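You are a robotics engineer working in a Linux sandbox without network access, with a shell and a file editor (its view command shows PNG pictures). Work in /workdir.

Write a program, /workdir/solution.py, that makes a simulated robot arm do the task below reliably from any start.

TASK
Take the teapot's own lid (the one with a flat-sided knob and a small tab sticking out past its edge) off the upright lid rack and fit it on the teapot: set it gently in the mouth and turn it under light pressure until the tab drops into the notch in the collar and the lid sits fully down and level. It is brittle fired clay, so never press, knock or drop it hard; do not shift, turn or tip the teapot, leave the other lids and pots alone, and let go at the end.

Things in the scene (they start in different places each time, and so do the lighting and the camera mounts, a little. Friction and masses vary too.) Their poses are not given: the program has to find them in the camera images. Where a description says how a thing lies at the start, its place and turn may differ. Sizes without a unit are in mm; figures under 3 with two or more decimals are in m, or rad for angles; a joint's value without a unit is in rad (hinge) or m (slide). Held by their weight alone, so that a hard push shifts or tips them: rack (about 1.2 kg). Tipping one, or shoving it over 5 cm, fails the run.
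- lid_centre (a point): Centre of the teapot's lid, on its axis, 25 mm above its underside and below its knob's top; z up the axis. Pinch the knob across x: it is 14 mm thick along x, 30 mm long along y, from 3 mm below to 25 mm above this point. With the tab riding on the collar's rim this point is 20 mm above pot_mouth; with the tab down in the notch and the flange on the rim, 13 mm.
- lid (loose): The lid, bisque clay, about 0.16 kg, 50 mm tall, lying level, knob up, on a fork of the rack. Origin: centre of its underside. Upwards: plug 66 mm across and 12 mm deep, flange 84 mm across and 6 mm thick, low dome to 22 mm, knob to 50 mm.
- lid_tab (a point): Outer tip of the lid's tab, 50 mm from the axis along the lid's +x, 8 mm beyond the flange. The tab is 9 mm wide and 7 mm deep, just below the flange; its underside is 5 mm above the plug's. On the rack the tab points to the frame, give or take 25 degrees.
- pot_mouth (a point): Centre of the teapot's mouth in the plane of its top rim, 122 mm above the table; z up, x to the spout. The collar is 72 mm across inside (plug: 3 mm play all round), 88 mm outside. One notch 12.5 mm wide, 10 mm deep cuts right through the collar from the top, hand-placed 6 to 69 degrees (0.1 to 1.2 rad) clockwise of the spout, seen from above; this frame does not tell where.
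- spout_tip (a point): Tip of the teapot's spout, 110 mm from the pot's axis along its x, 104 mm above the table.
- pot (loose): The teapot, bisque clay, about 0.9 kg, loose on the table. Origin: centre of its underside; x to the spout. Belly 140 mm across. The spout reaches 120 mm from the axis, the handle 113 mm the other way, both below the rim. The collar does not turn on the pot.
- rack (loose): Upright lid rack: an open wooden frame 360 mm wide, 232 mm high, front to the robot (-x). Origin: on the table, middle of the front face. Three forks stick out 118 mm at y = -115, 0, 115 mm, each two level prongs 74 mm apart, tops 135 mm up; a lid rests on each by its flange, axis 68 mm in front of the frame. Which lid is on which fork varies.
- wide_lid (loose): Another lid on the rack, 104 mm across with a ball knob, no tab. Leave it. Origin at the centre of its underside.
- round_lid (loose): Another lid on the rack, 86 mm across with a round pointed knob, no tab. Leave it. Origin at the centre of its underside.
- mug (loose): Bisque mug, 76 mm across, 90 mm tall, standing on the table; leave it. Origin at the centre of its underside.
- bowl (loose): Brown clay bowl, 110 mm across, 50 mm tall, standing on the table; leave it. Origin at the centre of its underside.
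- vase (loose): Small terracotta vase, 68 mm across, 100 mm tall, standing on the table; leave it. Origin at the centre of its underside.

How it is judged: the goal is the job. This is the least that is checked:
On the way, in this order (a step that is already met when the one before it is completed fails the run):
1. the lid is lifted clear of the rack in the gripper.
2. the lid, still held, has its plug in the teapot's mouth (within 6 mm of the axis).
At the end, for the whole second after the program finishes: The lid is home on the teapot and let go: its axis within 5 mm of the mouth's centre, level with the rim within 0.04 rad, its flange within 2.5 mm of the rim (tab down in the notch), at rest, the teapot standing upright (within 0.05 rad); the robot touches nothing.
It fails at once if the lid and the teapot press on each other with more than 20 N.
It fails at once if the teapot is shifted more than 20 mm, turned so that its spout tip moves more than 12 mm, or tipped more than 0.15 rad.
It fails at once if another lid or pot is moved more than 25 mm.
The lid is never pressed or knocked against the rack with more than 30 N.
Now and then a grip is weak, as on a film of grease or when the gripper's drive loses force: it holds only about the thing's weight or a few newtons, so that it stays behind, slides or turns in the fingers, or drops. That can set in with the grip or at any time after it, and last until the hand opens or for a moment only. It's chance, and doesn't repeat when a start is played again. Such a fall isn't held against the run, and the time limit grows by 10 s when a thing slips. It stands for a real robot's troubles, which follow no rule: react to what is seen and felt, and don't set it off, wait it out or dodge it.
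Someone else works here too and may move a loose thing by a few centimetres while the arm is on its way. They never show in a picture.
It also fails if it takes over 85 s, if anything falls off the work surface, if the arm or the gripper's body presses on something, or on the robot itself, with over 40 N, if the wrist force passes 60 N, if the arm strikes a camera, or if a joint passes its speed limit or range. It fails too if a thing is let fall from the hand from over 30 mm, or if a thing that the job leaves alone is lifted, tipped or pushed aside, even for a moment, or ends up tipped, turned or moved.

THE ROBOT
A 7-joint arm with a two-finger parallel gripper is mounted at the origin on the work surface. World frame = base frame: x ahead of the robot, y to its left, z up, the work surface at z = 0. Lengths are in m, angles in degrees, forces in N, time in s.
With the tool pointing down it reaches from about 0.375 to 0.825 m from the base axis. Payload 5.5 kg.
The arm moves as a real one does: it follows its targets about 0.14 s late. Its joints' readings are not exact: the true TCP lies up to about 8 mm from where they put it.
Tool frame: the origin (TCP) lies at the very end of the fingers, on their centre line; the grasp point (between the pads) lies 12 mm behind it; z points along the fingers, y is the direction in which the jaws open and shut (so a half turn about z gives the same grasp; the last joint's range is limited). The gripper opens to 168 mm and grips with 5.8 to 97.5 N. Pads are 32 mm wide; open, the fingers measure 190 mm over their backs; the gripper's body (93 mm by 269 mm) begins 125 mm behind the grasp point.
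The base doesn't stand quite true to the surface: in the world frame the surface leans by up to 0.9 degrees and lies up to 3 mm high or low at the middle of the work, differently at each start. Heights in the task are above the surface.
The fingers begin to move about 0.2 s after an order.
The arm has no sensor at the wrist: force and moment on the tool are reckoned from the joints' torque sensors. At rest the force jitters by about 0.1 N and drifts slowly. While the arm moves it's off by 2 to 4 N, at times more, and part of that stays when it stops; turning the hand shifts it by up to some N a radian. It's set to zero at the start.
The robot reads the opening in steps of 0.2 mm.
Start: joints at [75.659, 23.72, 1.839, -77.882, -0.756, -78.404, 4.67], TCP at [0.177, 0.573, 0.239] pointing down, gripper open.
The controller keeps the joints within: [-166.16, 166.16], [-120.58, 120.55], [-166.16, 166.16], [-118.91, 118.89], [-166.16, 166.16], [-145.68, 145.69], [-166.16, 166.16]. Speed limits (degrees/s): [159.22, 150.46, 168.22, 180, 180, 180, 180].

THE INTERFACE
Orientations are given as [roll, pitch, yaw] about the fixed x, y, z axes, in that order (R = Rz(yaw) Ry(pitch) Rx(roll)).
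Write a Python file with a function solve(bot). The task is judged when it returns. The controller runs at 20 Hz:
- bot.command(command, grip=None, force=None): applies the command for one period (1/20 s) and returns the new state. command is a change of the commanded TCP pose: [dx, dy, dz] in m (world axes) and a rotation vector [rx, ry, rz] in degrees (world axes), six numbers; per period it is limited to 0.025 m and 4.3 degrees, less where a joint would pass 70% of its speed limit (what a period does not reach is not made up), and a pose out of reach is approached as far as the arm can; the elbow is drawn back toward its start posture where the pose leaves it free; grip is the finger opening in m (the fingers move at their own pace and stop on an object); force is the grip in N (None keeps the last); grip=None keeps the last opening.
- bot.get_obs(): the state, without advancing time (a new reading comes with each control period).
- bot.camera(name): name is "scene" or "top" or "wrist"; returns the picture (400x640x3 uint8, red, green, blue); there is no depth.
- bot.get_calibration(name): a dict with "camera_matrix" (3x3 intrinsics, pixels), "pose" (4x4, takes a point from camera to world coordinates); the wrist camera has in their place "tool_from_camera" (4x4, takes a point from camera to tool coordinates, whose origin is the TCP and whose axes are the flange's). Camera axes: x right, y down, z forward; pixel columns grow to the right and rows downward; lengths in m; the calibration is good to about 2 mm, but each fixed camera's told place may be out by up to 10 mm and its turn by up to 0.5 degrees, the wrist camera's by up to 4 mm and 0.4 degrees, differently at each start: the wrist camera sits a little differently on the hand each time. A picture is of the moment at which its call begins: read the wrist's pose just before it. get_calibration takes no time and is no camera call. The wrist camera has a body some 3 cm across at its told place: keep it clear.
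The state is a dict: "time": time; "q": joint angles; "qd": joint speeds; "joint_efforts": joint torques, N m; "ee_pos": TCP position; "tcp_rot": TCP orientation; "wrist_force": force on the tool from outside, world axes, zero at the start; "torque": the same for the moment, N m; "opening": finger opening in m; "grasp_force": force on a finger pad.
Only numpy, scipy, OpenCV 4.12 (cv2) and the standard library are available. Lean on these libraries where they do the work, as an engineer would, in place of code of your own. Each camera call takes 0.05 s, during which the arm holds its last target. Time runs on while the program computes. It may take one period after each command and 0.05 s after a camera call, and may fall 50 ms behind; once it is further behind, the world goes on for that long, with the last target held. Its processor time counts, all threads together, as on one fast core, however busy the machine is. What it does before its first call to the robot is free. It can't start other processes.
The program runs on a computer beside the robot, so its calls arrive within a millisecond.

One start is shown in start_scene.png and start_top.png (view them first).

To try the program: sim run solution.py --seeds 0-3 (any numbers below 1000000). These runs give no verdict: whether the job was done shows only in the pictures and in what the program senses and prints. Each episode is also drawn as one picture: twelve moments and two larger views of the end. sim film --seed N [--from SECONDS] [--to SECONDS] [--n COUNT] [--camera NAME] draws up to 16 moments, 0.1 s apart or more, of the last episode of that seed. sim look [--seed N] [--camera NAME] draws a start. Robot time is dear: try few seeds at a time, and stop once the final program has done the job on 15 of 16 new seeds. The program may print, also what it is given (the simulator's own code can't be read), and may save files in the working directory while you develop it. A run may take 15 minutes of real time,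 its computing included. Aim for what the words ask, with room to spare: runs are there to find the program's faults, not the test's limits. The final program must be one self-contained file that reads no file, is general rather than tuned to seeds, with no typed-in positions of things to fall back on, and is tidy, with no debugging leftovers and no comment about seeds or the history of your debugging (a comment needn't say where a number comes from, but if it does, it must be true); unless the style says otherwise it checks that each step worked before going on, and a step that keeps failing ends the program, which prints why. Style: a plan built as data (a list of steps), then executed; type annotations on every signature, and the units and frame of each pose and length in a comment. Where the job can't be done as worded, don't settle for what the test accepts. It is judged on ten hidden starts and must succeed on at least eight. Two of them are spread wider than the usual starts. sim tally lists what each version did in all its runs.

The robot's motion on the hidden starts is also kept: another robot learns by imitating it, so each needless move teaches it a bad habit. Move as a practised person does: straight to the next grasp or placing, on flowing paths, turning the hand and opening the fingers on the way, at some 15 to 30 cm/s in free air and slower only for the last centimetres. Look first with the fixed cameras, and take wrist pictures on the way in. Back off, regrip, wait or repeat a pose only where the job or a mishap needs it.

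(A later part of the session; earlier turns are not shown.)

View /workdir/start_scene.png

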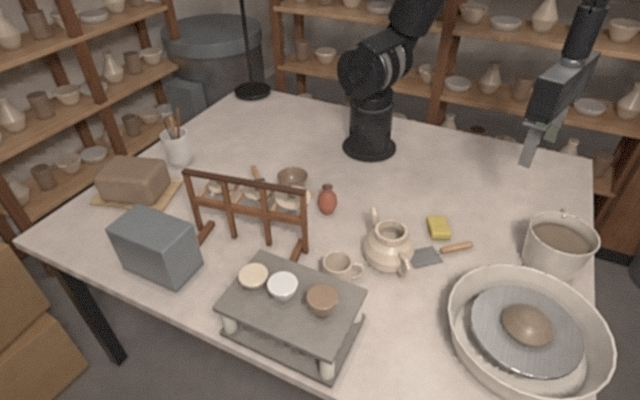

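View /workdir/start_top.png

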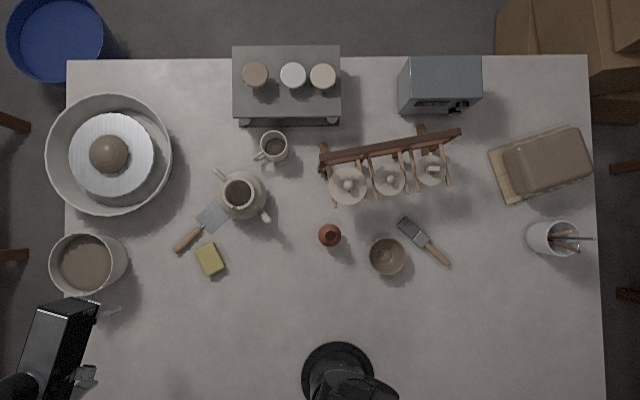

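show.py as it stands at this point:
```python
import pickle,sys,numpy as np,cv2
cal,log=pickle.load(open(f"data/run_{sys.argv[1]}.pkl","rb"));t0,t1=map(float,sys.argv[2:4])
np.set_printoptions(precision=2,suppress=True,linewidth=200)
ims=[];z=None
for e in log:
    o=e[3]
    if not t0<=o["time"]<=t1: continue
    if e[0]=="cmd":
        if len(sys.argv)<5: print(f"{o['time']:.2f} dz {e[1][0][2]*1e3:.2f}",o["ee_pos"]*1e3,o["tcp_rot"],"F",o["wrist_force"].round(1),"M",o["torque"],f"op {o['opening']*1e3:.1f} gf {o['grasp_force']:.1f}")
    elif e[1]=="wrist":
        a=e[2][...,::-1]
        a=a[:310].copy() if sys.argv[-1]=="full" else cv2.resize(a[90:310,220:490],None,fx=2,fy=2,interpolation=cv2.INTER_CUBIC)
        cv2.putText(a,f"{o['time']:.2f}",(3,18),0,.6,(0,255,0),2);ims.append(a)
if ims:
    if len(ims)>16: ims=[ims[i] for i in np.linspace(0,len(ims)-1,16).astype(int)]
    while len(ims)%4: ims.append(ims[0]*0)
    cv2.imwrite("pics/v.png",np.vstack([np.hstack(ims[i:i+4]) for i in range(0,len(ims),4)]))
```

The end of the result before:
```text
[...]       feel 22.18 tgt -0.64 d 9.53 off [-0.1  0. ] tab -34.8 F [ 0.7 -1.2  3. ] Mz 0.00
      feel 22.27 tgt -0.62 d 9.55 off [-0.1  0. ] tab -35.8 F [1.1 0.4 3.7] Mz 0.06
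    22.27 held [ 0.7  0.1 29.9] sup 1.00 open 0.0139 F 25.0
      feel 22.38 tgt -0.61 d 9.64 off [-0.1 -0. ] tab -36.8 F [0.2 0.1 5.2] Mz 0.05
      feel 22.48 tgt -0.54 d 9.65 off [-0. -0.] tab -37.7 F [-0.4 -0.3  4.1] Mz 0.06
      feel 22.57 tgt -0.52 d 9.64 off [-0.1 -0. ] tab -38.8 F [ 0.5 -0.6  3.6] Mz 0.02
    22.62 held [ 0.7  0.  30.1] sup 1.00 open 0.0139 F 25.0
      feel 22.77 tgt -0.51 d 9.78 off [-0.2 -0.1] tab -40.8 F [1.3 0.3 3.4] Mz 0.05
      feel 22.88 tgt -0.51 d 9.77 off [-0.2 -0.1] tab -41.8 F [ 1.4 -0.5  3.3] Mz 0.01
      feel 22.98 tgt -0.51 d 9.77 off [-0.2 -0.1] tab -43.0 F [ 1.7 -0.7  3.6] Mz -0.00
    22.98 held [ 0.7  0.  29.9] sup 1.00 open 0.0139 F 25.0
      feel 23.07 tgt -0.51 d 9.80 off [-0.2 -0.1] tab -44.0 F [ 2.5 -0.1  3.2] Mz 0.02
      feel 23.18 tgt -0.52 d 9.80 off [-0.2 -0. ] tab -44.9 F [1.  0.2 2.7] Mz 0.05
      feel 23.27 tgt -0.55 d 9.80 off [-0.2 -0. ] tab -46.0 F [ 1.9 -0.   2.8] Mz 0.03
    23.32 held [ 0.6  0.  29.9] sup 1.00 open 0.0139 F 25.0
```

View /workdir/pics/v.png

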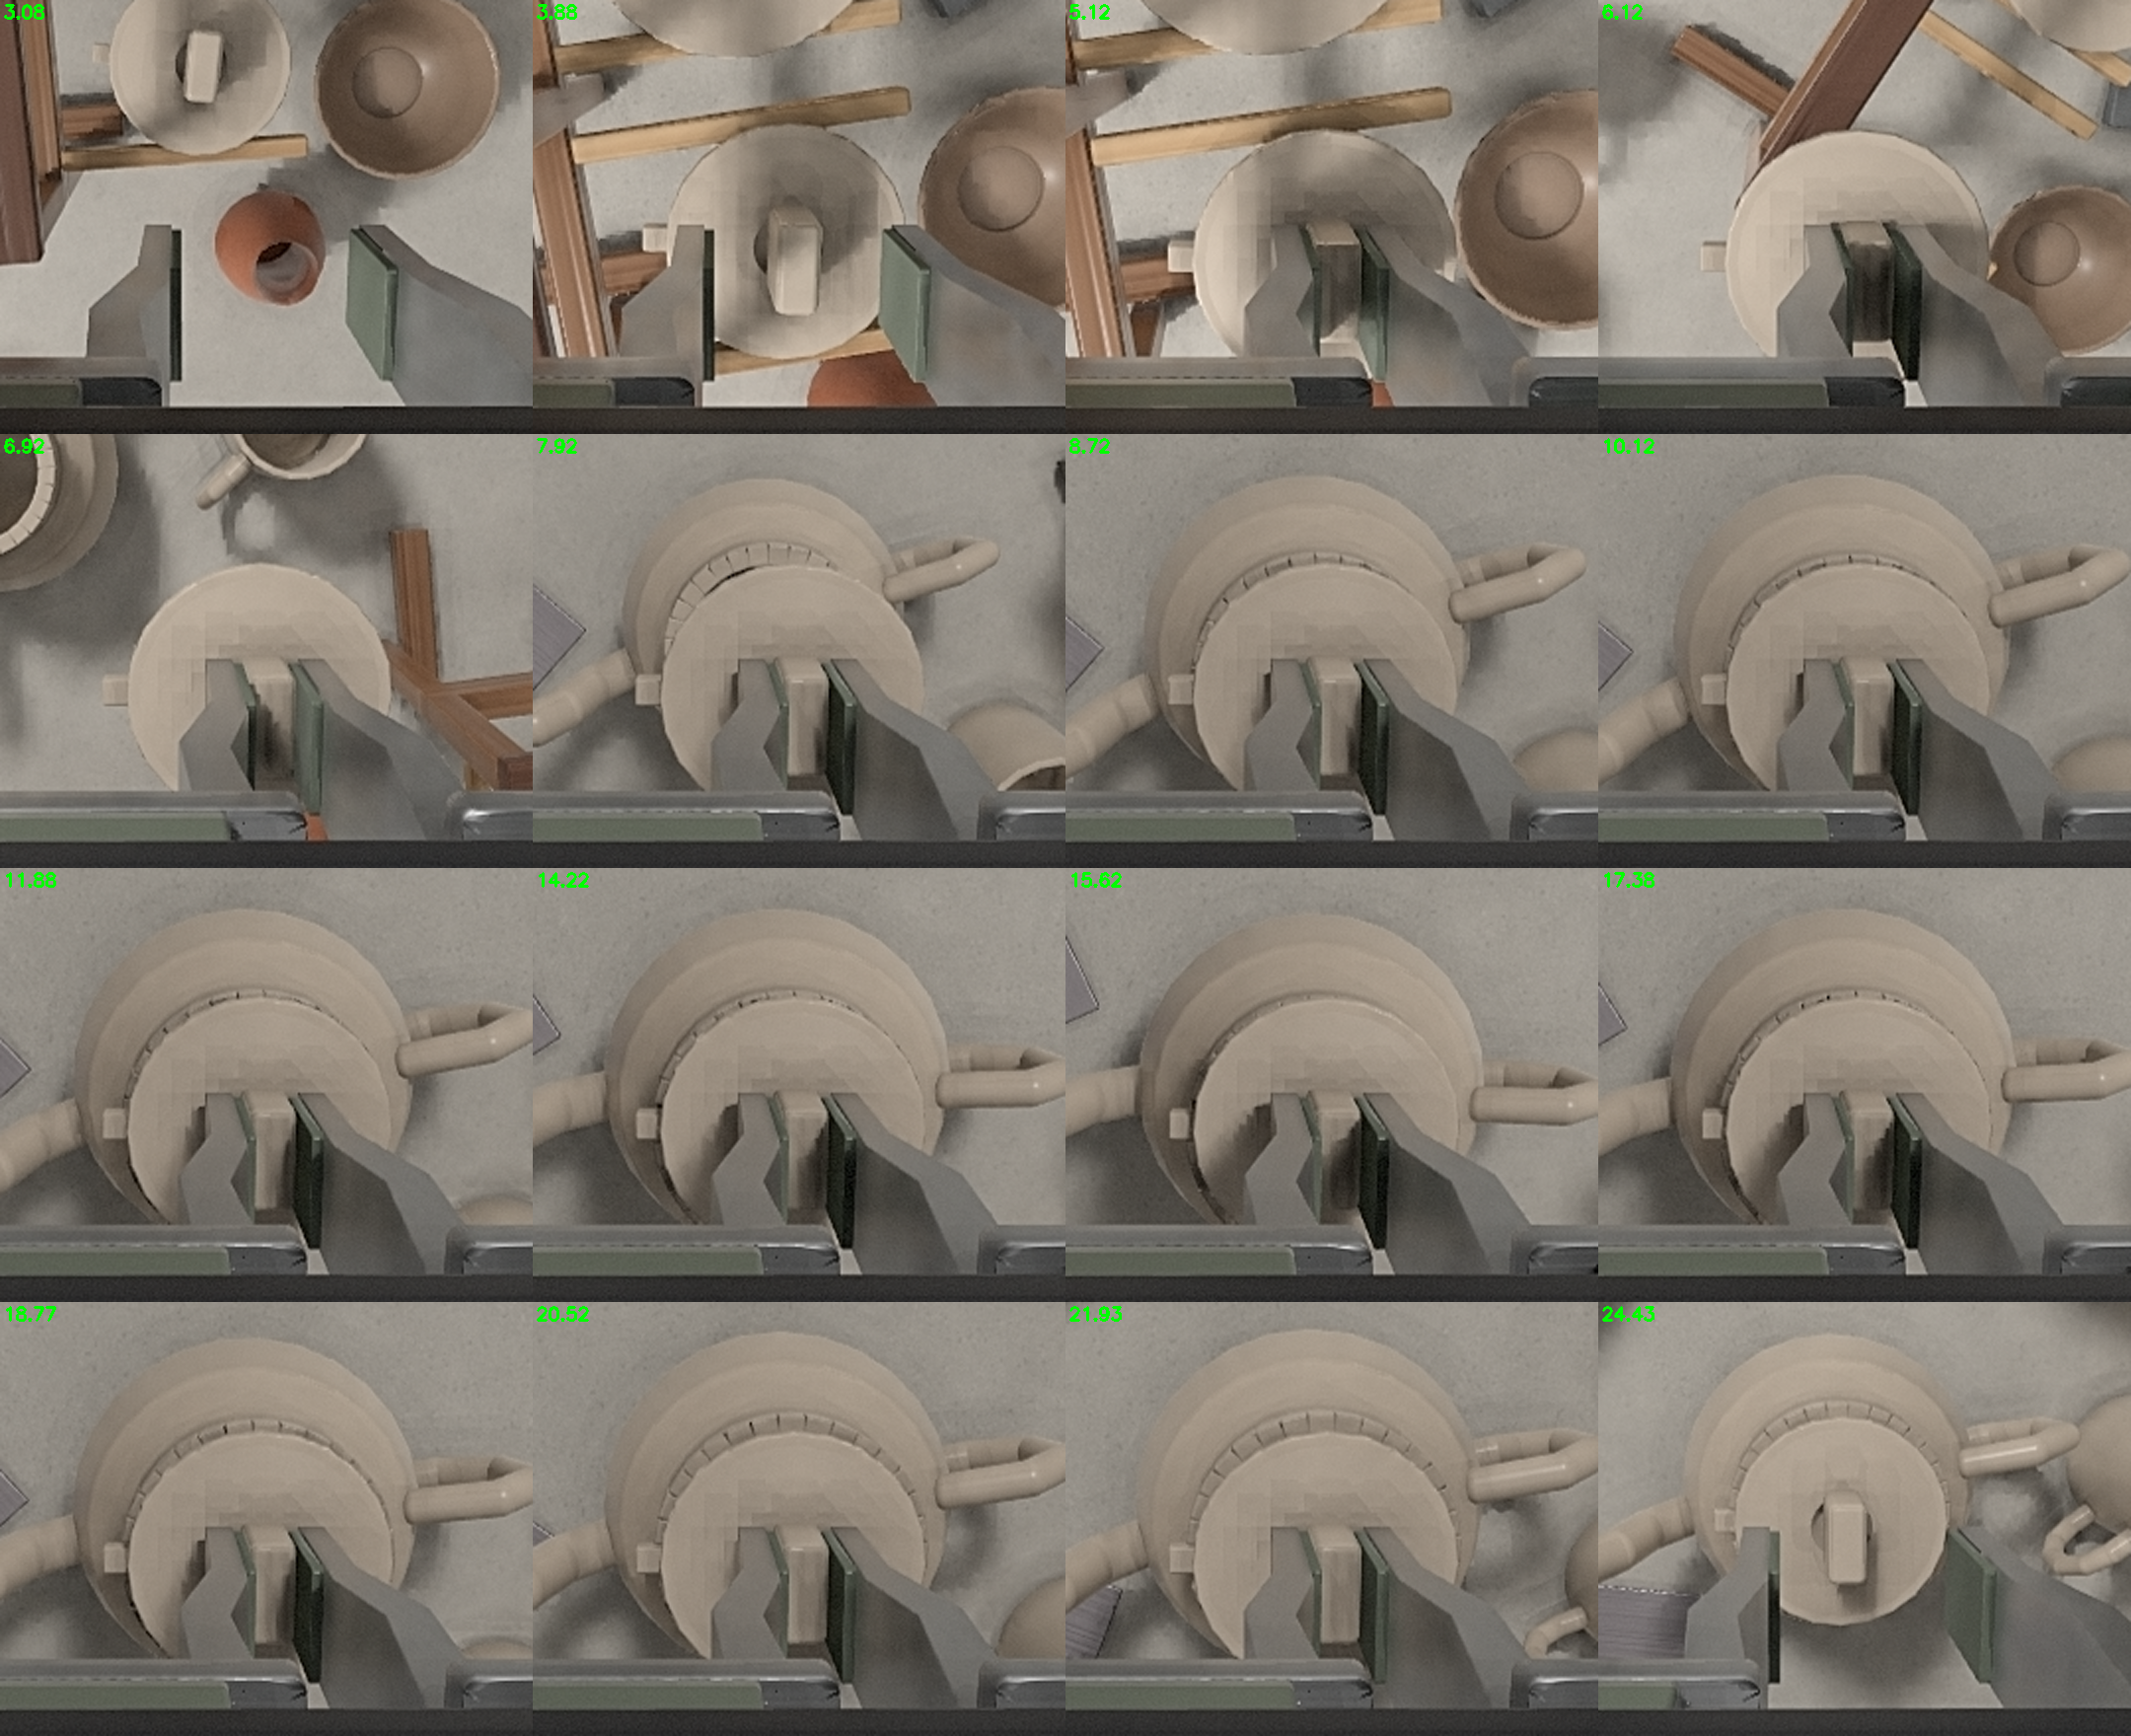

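```bash
cd /workdir; awk '/seed 4: ran/,/seed 5: ran/' out.txt | grep -E "feel|held|TOUCH" | cut -c1-110 | awk '/held/||NR%2==0||/TOUCH/' ; for s in 5 6; do awk "/seed $s: ran/,/is home/" out.txt | grep -E "feel|TOUCH" | awk '/TOUCH/{f=1} f&&NR%3==0'; done;  python3 show.py 4c9258 9.8 17 q
```

View /workdir/pics/v.png

```text
    5.63 held [-0.2  0.6 32.5] sup 0.95 open 0.0139 F 25.0
    5.83 held [ 0.2  0.2 32.7] sup 0.81 open 0.0139 F 25.0
    6.03 held [ 0.5 -0.1 32.7] sup 0.75 open 0.0139 F 25.0
    6.23 held [ 0.6  0.  31.8] sup 0.81 open 0.0139 F 25.0
    6.43 held [ 0.5 -0.1 32.2] sup 0.81 open 0.0139 F 25.0
    6.63 held [ 0.4 -0.  32.6] sup 0.78 open 0.0139 F 25.0
    6.83 held [ 0.4 -0.2 31.4] sup 0.93 open 0.0139 F 25.0
    7.03 held [ 0.5 -0.2 30.1] sup 0.93 open 0.0139 F 25.0
    7.23 held [ 0.4 -0.2 30.8] sup 0.86 open 0.0139 F 25.0
    7.43 held [ 0.5 -0.1 29.4] sup 0.88 open 0.0139 F 25.0
    7.63 held [ 0.6 -0.2 28.8] sup 0.90 open 0.0139 F 25.0
    7.83 held [ 0.3 -0.3 29.2] sup 0.81 open 0.0139 F 25.0
    8.03 held [ 0.3  0.1 30.8] sup 0.83 open 0.0139 F 25.0
    8.23 held [ 0.4  0.2 30.4] sup 0.88 open 0.0139 F 25.0
    8.43 held [ 0.5  0.1 29.7] sup 0.83 open 0.0139 F 25.0
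    8.63 held [ 0.7 -0.1 29.7] sup 0.75 open 0.0139 F 25.0
    8.83 held [-0.9  0.8 31.6] sup 0.80 open 0.0139 F 25.0
    9.03 held [-0.9  0.7 31.2] sup 0.92 open 0.0139 F 25.0
    9.23 held [-0.8  0.6 31.6] sup 0.86 open 0.0139 F 25.0
    9.43 held [-0.7  0.5 31.3] sup 0.81 open 0.0139 F 25.0
    9.63 held [-0.8  0.3 31.2] sup 0.80 open 0.0139 F 25.0
    9.83 held [-0.8  0.3 31. ] sup 0.84 open 0.0139 F 25.0
      feel 10.03 tgt -1.55 d -4.87 off [ 0.3 -4.4] tab 13.5 F [-0.8  1.1 -0.1] Mz -0.28
      feel 10.13 tgt -1.18 d -3.81 off [ 0.2 -4.4] tab 13.5 F [-1.   0.6  0.4] Mz -0.26
    10.13 held [-0.7  0.2 30.9] sup 0.78 open 0.0139 F 25.0
      feel 10.23 tgt -0.43 d -2.78 off [ 0.  -4.3] tab 13.5 F [-0.8  1.6  0.4] Mz -0.31
      feel 10.33 tgt -0.38 d -2.03 off [ 0.  -4.4] tab 13.5 F [-1.7  0.6  1.1] Mz -0.28
      feel 10.43 tgt -0.15 d -1.09 off [ 0.  -4.6] tab 13.4 F [-2.1 -0.2  1.1] Mz -0.23
    10.43 held [-0.6  0.1 30.8] sup 0.76 open 0.0139 F 25.0
      feel 10.53 tgt 0.52 d -0.17 off [-0.2 -4.5] tab 13.5 F [-1.3  0.9  1.3] Mz -0.31
      feel 10.63 tgt 0.23 d 0.24 off [-0.1 -4.5] tab 13.5 F [-0.5  0.7  0.3] Mz -0.30
      feel 10.73 tgt -0.52 d 0.19 off [ 0.2 -4.4] tab 13.5 F [-0.5  0.8 -0.1] Mz -0.31
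    10.73 held [-0.5  0.1 30.8] sup 0.79 open 0.0139 F 25.0
      feel 10.83 tgt -0.84 d 0.16 off [ 0.3 -4.2] tab 13.5 F [-0.5  0.4 -0.2] Mz -0.28
      feel 10.93 tgt -1.37 d 0.33 off [ 0.4 -4.2] tab 13.5 F [-0.4  1.5 -0.2] Mz -0.35
      feel 11.03 tgt -1.51 d 0.88 off [ 0.5 -4.3] tab 13.5 F [0.2 0.4 0.6] Mz -0.29
    11.03 held [-0.7  0.2 30.4] sup 0.78 open 0.0139 F 25.0
      feel 11.13 tgt -1.48 d 1.11 off [ 0.5 -4.2] tab 13.5 F [-1.1  0.7  7.1] Mz -0.32
    TOUCH depth 1.2
    11.28 held [-0.6  0.1 30.3] sup 0.79 open 0.0139 F 25.0
    11.48 held [-0.4  0.1 30.5] sup 0.79 open 0.0139 F 25.0
    11.68 held [-0.9  0.6 31.4] sup 0.90 open 0.0139 F 25.0
    11.88 held [ 0.7 -0.  30.5] sup 0.86 open 0.0139 F 25.0
    12.08 held [ 0.6  0.1 30.7] sup 0.83 open 0.0139 F 25.0
    12.28 held [ 0.6 -0.  30.1] sup 0.88 open 0.0139 F 25.0
    12.48 held [ 0.6 -0.1 29.9] sup 0.73 open 0.0139 F 25.0
    12.68 held [ 0.6 -0.1 29.5] sup 0.81 open 0.0139 F 25.0
    12.88 held [ 0.6 -0.1 29.9] sup 0.90 open 0.0139 F 25.0
    13.08 held [ 0.6 -0.1 29.9] sup 0.86 open 0.0139 F 25.0
    13.28 held [ 0.6 -0.1 30. ] sup 0.80 open 0.0139 F 25.0
    13.48 held [ 0.6  0.1 29.7] sup 0.73 open 0.0139 F 25.0
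    13.68 held [ 0.7 -0.1 30.1] sup 0.83 open 0.0139 F 25.0
    13.88 held [ 0.8  0.  29.9] sup 0.73 open 0.0139 F 25.0
    14.08 held [-0.9  0.7 31.8] sup 0.86 open 0.0139 F 25.0
    14.28 held [-0.8  0.5 31.5] sup 0.81 open 0.0139 F 25.0
    14.48 held [-0.6  0.3 31.3] sup 0.81 open 0.0139 F 25.0
    14.68 held [-0.4  0.2 30.8] sup 0.71 open 0.0139 F 25.0
    14.88 held [ 0.3 -0.1 30.1] sup 0.81 open 0.0139 F 25.0
      feel 15.08 tgt -1.81 d -5.40 off [-0.3  0.5] tab 13.5 F [-0.1 -1.9 -0.2] Mz -0.15
      feel 15.18 tgt -1.69 d -4.59 off [-0.3  0.6] tab 13.5 F [-0.1 -1.2 -0.2] Mz -0.19
    15.18 held [ 0.5 -0.1 30.8] sup 0.83 open 0.0139 F 25.0
      feel 15.28 tgt -1.32 d -3.89 off [0.1 0.4] tab 13.5 F [ 0.4 -0.5 -1.3] Mz -0.22
      feel 15.38 tgt -1.51 d -3.38 off [0.4 0. ] tab 13.5 F [-0.6  0.8  0.8] Mz -0.30
      feel 15.48 tgt -1.59 d -2.76 off [ 0.5 -0.2] tab 13.4 F [-0.5  0.5  0.2] Mz -0.27
    15.48 held [ 0.5 -0.1 30.5] sup 0.80 open 0.0139 F 25.0
      feel 15.58 tgt -1.26 d -2.20 off [ 0.7 -0.3] tab 13.4 F [-0.6  0.4  0.5] Mz -0.25
      feel 15.68 tgt -1.46 d -1.70 off [ 0.7 -0.3] tab 13.4 F [-0.4  0.1  1.1] Mz -0.24
      feel 15.78 tgt -1.56 d -1.10 off [ 0.8 -0.3] tab 13.5 F [-0.8  0.3  1.6] Mz -0.25
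    15.78 held [ 0.5 -0.1 30.9] sup 0.93 open 0.0139 F 25.0
      feel 15.88 tgt -1.24 d -0.37 off [ 0.8 -0.4] tab 13.5 F [-0.6 -0.2  1.5] Mz -0.23
      feel 15.98 tgt -1.45 d 0.12 off [ 0.8 -0.4] tab 13.5 F [-1.   0.7 -0.4] Mz -0.28
      feel 16.08 tgt -1.55 d 0.72 off [ 0.9 -0.3] tab 13.5 F [-0.5  0.2 -0. ] Mz -0.25
    16.08 held [ 0.4 -0.  31. ] sup 0.86 open 0.0139 F 25.0
      feel 16.18 tgt -1.24 d 1.47 off [ 0.8 -0.4] tab 13.5 F [-2.   0.5 -0.5] Mz -0.27
      feel 16.28 tgt -1.45 d 1.97 off [ 0.9 -0.4] tab 13.5 F [-2.  -0.6 -1.3] Mz -0.22
      feel 16.38 tgt -1.43 d 2.56 off [ 0.9 -0.4] tab 13.5 F [-1.5 -1.  -0.8] Mz -0.20
    16.38 held [ 0.5 -0.  30.8] sup 0.86 open 0.0139 F 25.0
      feel 16.48 tgt -1.05 d 3.15 off [ 0.9 -0.4] tab 13.5 F [-0.6  0.1  1.4] Mz -0.26
    TOUCH depth 3.3
      feel 16.68 tgt -0.21 d 3.33 off [ 1.  -0.4] tab 13.3 F [ 0.4 -0.3  5.4] Mz -0.25
      feel 16.78 tgt -0.14 d 3.33 off [ 1.  -0.4] tab 12.8 F [ 0.9 -0.9  4.5] Mz -0.19
      feel 16.88 tgt -0.07 d 3.35 off [ 1.  -0.4] tab 12.0 F [ 0.  -0.7  4.2] Mz -0.17
    16.88 held [ 0.5 -0.  30.7] sup 0.95 open 0.0139 F 25.0
      feel 16.98 tgt 0.11 d 3.47 off [ 1.2 -1.4] tab 11.2 F [-0.7  2.3  9. ] Mz -0.31
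      feel 17.08 tgt 0.46 d 3.53 off [ 1.4 -2.4] tab 10.4 F [ 1.6  3.8 10. ] Mz -0.39
      feel 17.18 tgt 0.61 d 3.41 off [ 1.6 -2.7] tab 9.6 F [ 0.5 -0.5  6.5] Mz -0.20
    17.23 held [ 0.5 -0.  30.3] sup 0.71 open 0.0139 F 25.0
      feel 17.38 tgt 0.58 d 3.05 off [ 1.8 -2.1] tab 8.1 F [1.8 0.5 3.2] Mz -0.32
      feel 17.48 tgt 0.22 d 2.82 off [ 1.8 -1. ] tab 7.3 F [ 1.9  0.8 -1.2] Mz -0.32
      feel 17.58 tgt -0.38 d 2.71 off [ 1.6 -0.5] tab 6.9 F [ 1.2  1.4 -1. ] Mz -0.35
      feel 17.68 tgt -1.04 d 2.72 off [ 1.4 -0.4] tab 6.7 F [ 1.7  1.1 -0.9] Mz -0.34
      feel 17.78 tgt -1.76 d 2.72 off [ 1.4 -0.4] tab 6.7 F [ 1.6  1.2 -1.1] Mz -0.35
      feel 17.88 tgt -2.48 d 2.72 off [ 1.4 -0.4] tab 6.7 F [ 1.4  1.3 -0.8] Mz -0.35
      feel 17.98 tgt -3.01 d 2.91 off [ 1.3 -0.4] tab 6.6 F [ 1.9  1.5 -0. ] Mz -0.35
      feel 18.08 tgt -2.71 d 3.52 off [ 0.9 -0.3] tab 6.6 F [ 3.2 -1.6  9.3] Mz -0.16
      feel 18.18 tgt -2.10 d 3.77 off [ 0.9 -0.2] tab 6.3 F [ 3.3 -3.2 11.8] Mz -0.08
    18.18 held [ 0.5  0.3 30.5] sup 0.90 open 0.0139 F 25.1
      feel 18.28 tgt -1.87 d 3.75 off [ 0.8 -0.3] tab 5.7 F [ 2.4 -1.8  9.5] Mz -0.16
      feel 18.38 tgt -1.42 d 3.91 off [ 0.8 -0.3] tab 5.1 F [ 4.7 -2.  11.1] Mz -0.12
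      feel 18.48 tgt -0.78 d 4.17 off [ 0.7 -0.4] tab 4.4 F [ 3.3 -0.8 11.6] Mz -0.20
    18.53 held [ 0.5  0.2 31.2] sup 0.90 open 0.0139 F 25.1
      feel 18.68 tgt 0.45 d 5.43 off [ 0.1 -0.8] tab 2.8 F [-0.8  0.5 -1. ] Mz -0.30
      feel 18.78 tgt 0.17 d 5.62 off [ 0.1 -1.4] tab 2.4 F [-0.3  1.9 -0.2] Mz -0.39
      feel 18.88 tgt -0.46 d 5.61 off [ 0.1 -1.4] tab 2.3 F [-0.2  1.6 -0. ] Mz -0.36
    18.88 held [ 0.5 -0.1 31.4] sup 0.86 open 0.0139 F 25.0
      feel 18.98 tgt -0.80 d 5.81 off [ 0.1 -1.3] tab 2.2 F [0.  1.2 0. ] Mz -0.35
      feel 19.08 tgt -1.46 d 5.81 off [ 0.6 -1.1] tab 2.2 F [-0.8  1.  -0.9] Mz -0.36
      feel 19.18 tgt -2.19 d 5.82 off [ 1.4 -0.6] tab 2.1 F [-0.7  2.1 -1.2] Mz -0.41
    19.23 held [ 0.4  0.2 31.5] sup 0.92 open 0.0139 F 25.0
      feel 19.38 tgt -2.91 d 6.37 off [2.4 0.8] tab 2.2 F [ 0.7 -0.3 -0. ] Mz -0.26
      feel 19.48 tgt -2.39 d 7.58 off [1.7 1.1] tab 2.3 F [0.9 1.1 0.5] Mz -0.34
      feel 19.58 tgt -1.70 d 8.77 off [1.3 0.6] tab 2.3 F [ 1.   2.1 -0.8] Mz -0.41
    19.58 held [ 0.3  0.2 31.2] sup 0.85 open 0.0139 F 25.0
      feel 19.68 tgt -1.13 d 9.52 off [ 1.3 -0.1] tab 2.2 F [ 1.   1.4 -0.3] Mz -0.38
      feel 19.78 tgt -1.14 d 9.86 off [ 1.3 -0.4] tab 2.2 F [-0.3  2.2 -0.2] Mz -0.41
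      feel 19.88 tgt -1.14 d 10.21 off [ 1.3 -0.5] tab 2.2 F [-1.   2.3  2.1] Mz -0.40
    19.93 held [ 0.5  0.1 31. ] sup 0.81 open 0.0139 F 25.0
      feel 9.97 tgt -0.14 d 4.56 off [ 0.1 -0.2] tab -11.9 F [ 0.1 -0.4  6.4] Mz 0.28
      feel 10.12 tgt 0.04 d 4.56 off [ 0.1 -0.2] tab -10.9 F [ 1.  -1.5  4.7] Mz 0.29
      feel 10.32 tgt 0.15 d 4.53 off [ 0.1 -0. ] tab -9.4 F [ 1.3 -1.9  5.2] Mz 0.36
      feel 10.47 tgt 0.51 d 4.73 off [-0.2  1.1] tab -8.2 F [ 0.6 -2.3  5.5] Mz 0.07
      feel 10.68 tgt 0.81 d 4.92 off [0.  0.8] tab -6.7 F [ 0.5 -0.7  2.8] Mz 0.22
      feel 10.82 tgt 0.14 d 4.60 off [-0.1  0.7] tab -5.6 F [-0.7  1.   0.5] Mz 0.02
      feel 10.97 tgt -0.94 d 4.37 off [0.1 0.6] tab -5.3 F [-0.5 -0.1 -0.2] Mz 0.14
      feel 11.12 tgt -1.82 d 4.52 off [-0.2  0.5] tab -5.2 F [-0.2 -0.2 -1.6] Mz 0.18
      feel 11.28 tgt -2.71 d 4.76 off [-0.4 -0.9] tab -5.2 F [-0.   1.  -1.1] Mz 0.23
      feel 11.43 tgt -3.22 d 5.39 off [ 0.3 -1.7] tab -5.3 F [-0.5  2.  -1.5] Mz 0.11
      feel 11.57 tgt -2.28 d 7.46 off [ 0.2 -1. ] tab -5.2 F [-0.4  0.6 -1.3] Mz 0.04
      feel 11.72 tgt -1.59 d 9.22 off [-0.  -0.6] tab -5.2 F [-1.3  0.2 -0.4] Mz -0.05
      feel 11.93 tgt -0.92 d 10.54 off [-0.1 -0.3] tab -5.2 F [-1.5 -0.3 -1.5] Mz -0.06
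      feel 12.07 tgt -1.06 d 10.93 off [ 0.1 -0.2] tab -5.2 F [-1.1 -0.2 -1.3] Mz 0.02
      feel 12.12 tgt -0.31 d 6.68 off [0.1 0.4] tab -11.9 F [-1.  -0.5  1.8] Mz -0.05
      feel 12.28 tgt -0.78 d 6.58 off [0.1 0.6] tab -11.1 F [ 0.6 -0.8  0.4] Mz 0.10
      feel 12.43 tgt -0.88 d 6.76 off [0.1 0.5] tab -10.7 F [0.2 0.4 4.6] Mz -0.01
      feel 12.57 tgt -0.67 d 6.82 off [0.2 0.4] tab -9.8 F [2.1 0.6 5.9] Mz 0.18
      feel 12.78 tgt -0.58 d 6.57 off [0.1 0.5] tab -8.3 F [2.  0.2 3.2] Mz 0.16
      feel 12.93 tgt -0.63 d 6.57 off [0.1 0.4] tab -7.1 F [0.8 2.  3. ] Mz 0.04
      feel 13.12 tgt -0.78 d 6.51 off [0.1 0.3] tab -5.6 F [0.8 0.6 1.1] Mz 0.03
      feel 13.28 tgt -0.80 d 6.88 off [-0.3  0.1] tab -5.1 F [1.1 0.2 3.1] Mz 0.13
      feel 13.47 tgt -0.51 d 7.38 off [-0.6 -0.2] tab -4.1 F [ 0.   0.5 -1.6] Mz 0.05
      feel 13.62 tgt -1.11 d 7.73 off [-0.4  0. ] tab -3.9 F [-0.1 -1.  -0.6] Mz 0.01
      feel 13.78 tgt -1.31 d 8.57 off [-0.2 -0. ] tab -3.8 F [-0.5 -0.6 -0.1] Mz 0.02
      feel 13.93 tgt -1.35 d 9.54 off [-0.2  0.1] tab -3.8 F [-0.7 -1.9 -0.9] Mz 0.07
      feel 14.12 tgt -1.38 d 10.42 off [-0.   0.3] tab -3.8 F [-1.  -0.8 -0.4] Mz 0.06
      feel 14.28 tgt -1.76 d 11.09 off [0.2 0.6] tab -3.8 F [-1.2 -0.5 -0.9] Mz 0.05
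      feel 14.47 tgt -1.57 d 12.09 off [0.4 0.8] tab -3.8 F [-1.1 -0.2  0.1] Mz 0.07
      feel 14.62 tgt -1.53 d 12.65 off [0.5 0.9] tab -3.8 F [-2.  -0.2  0.7] Mz -0.08
```

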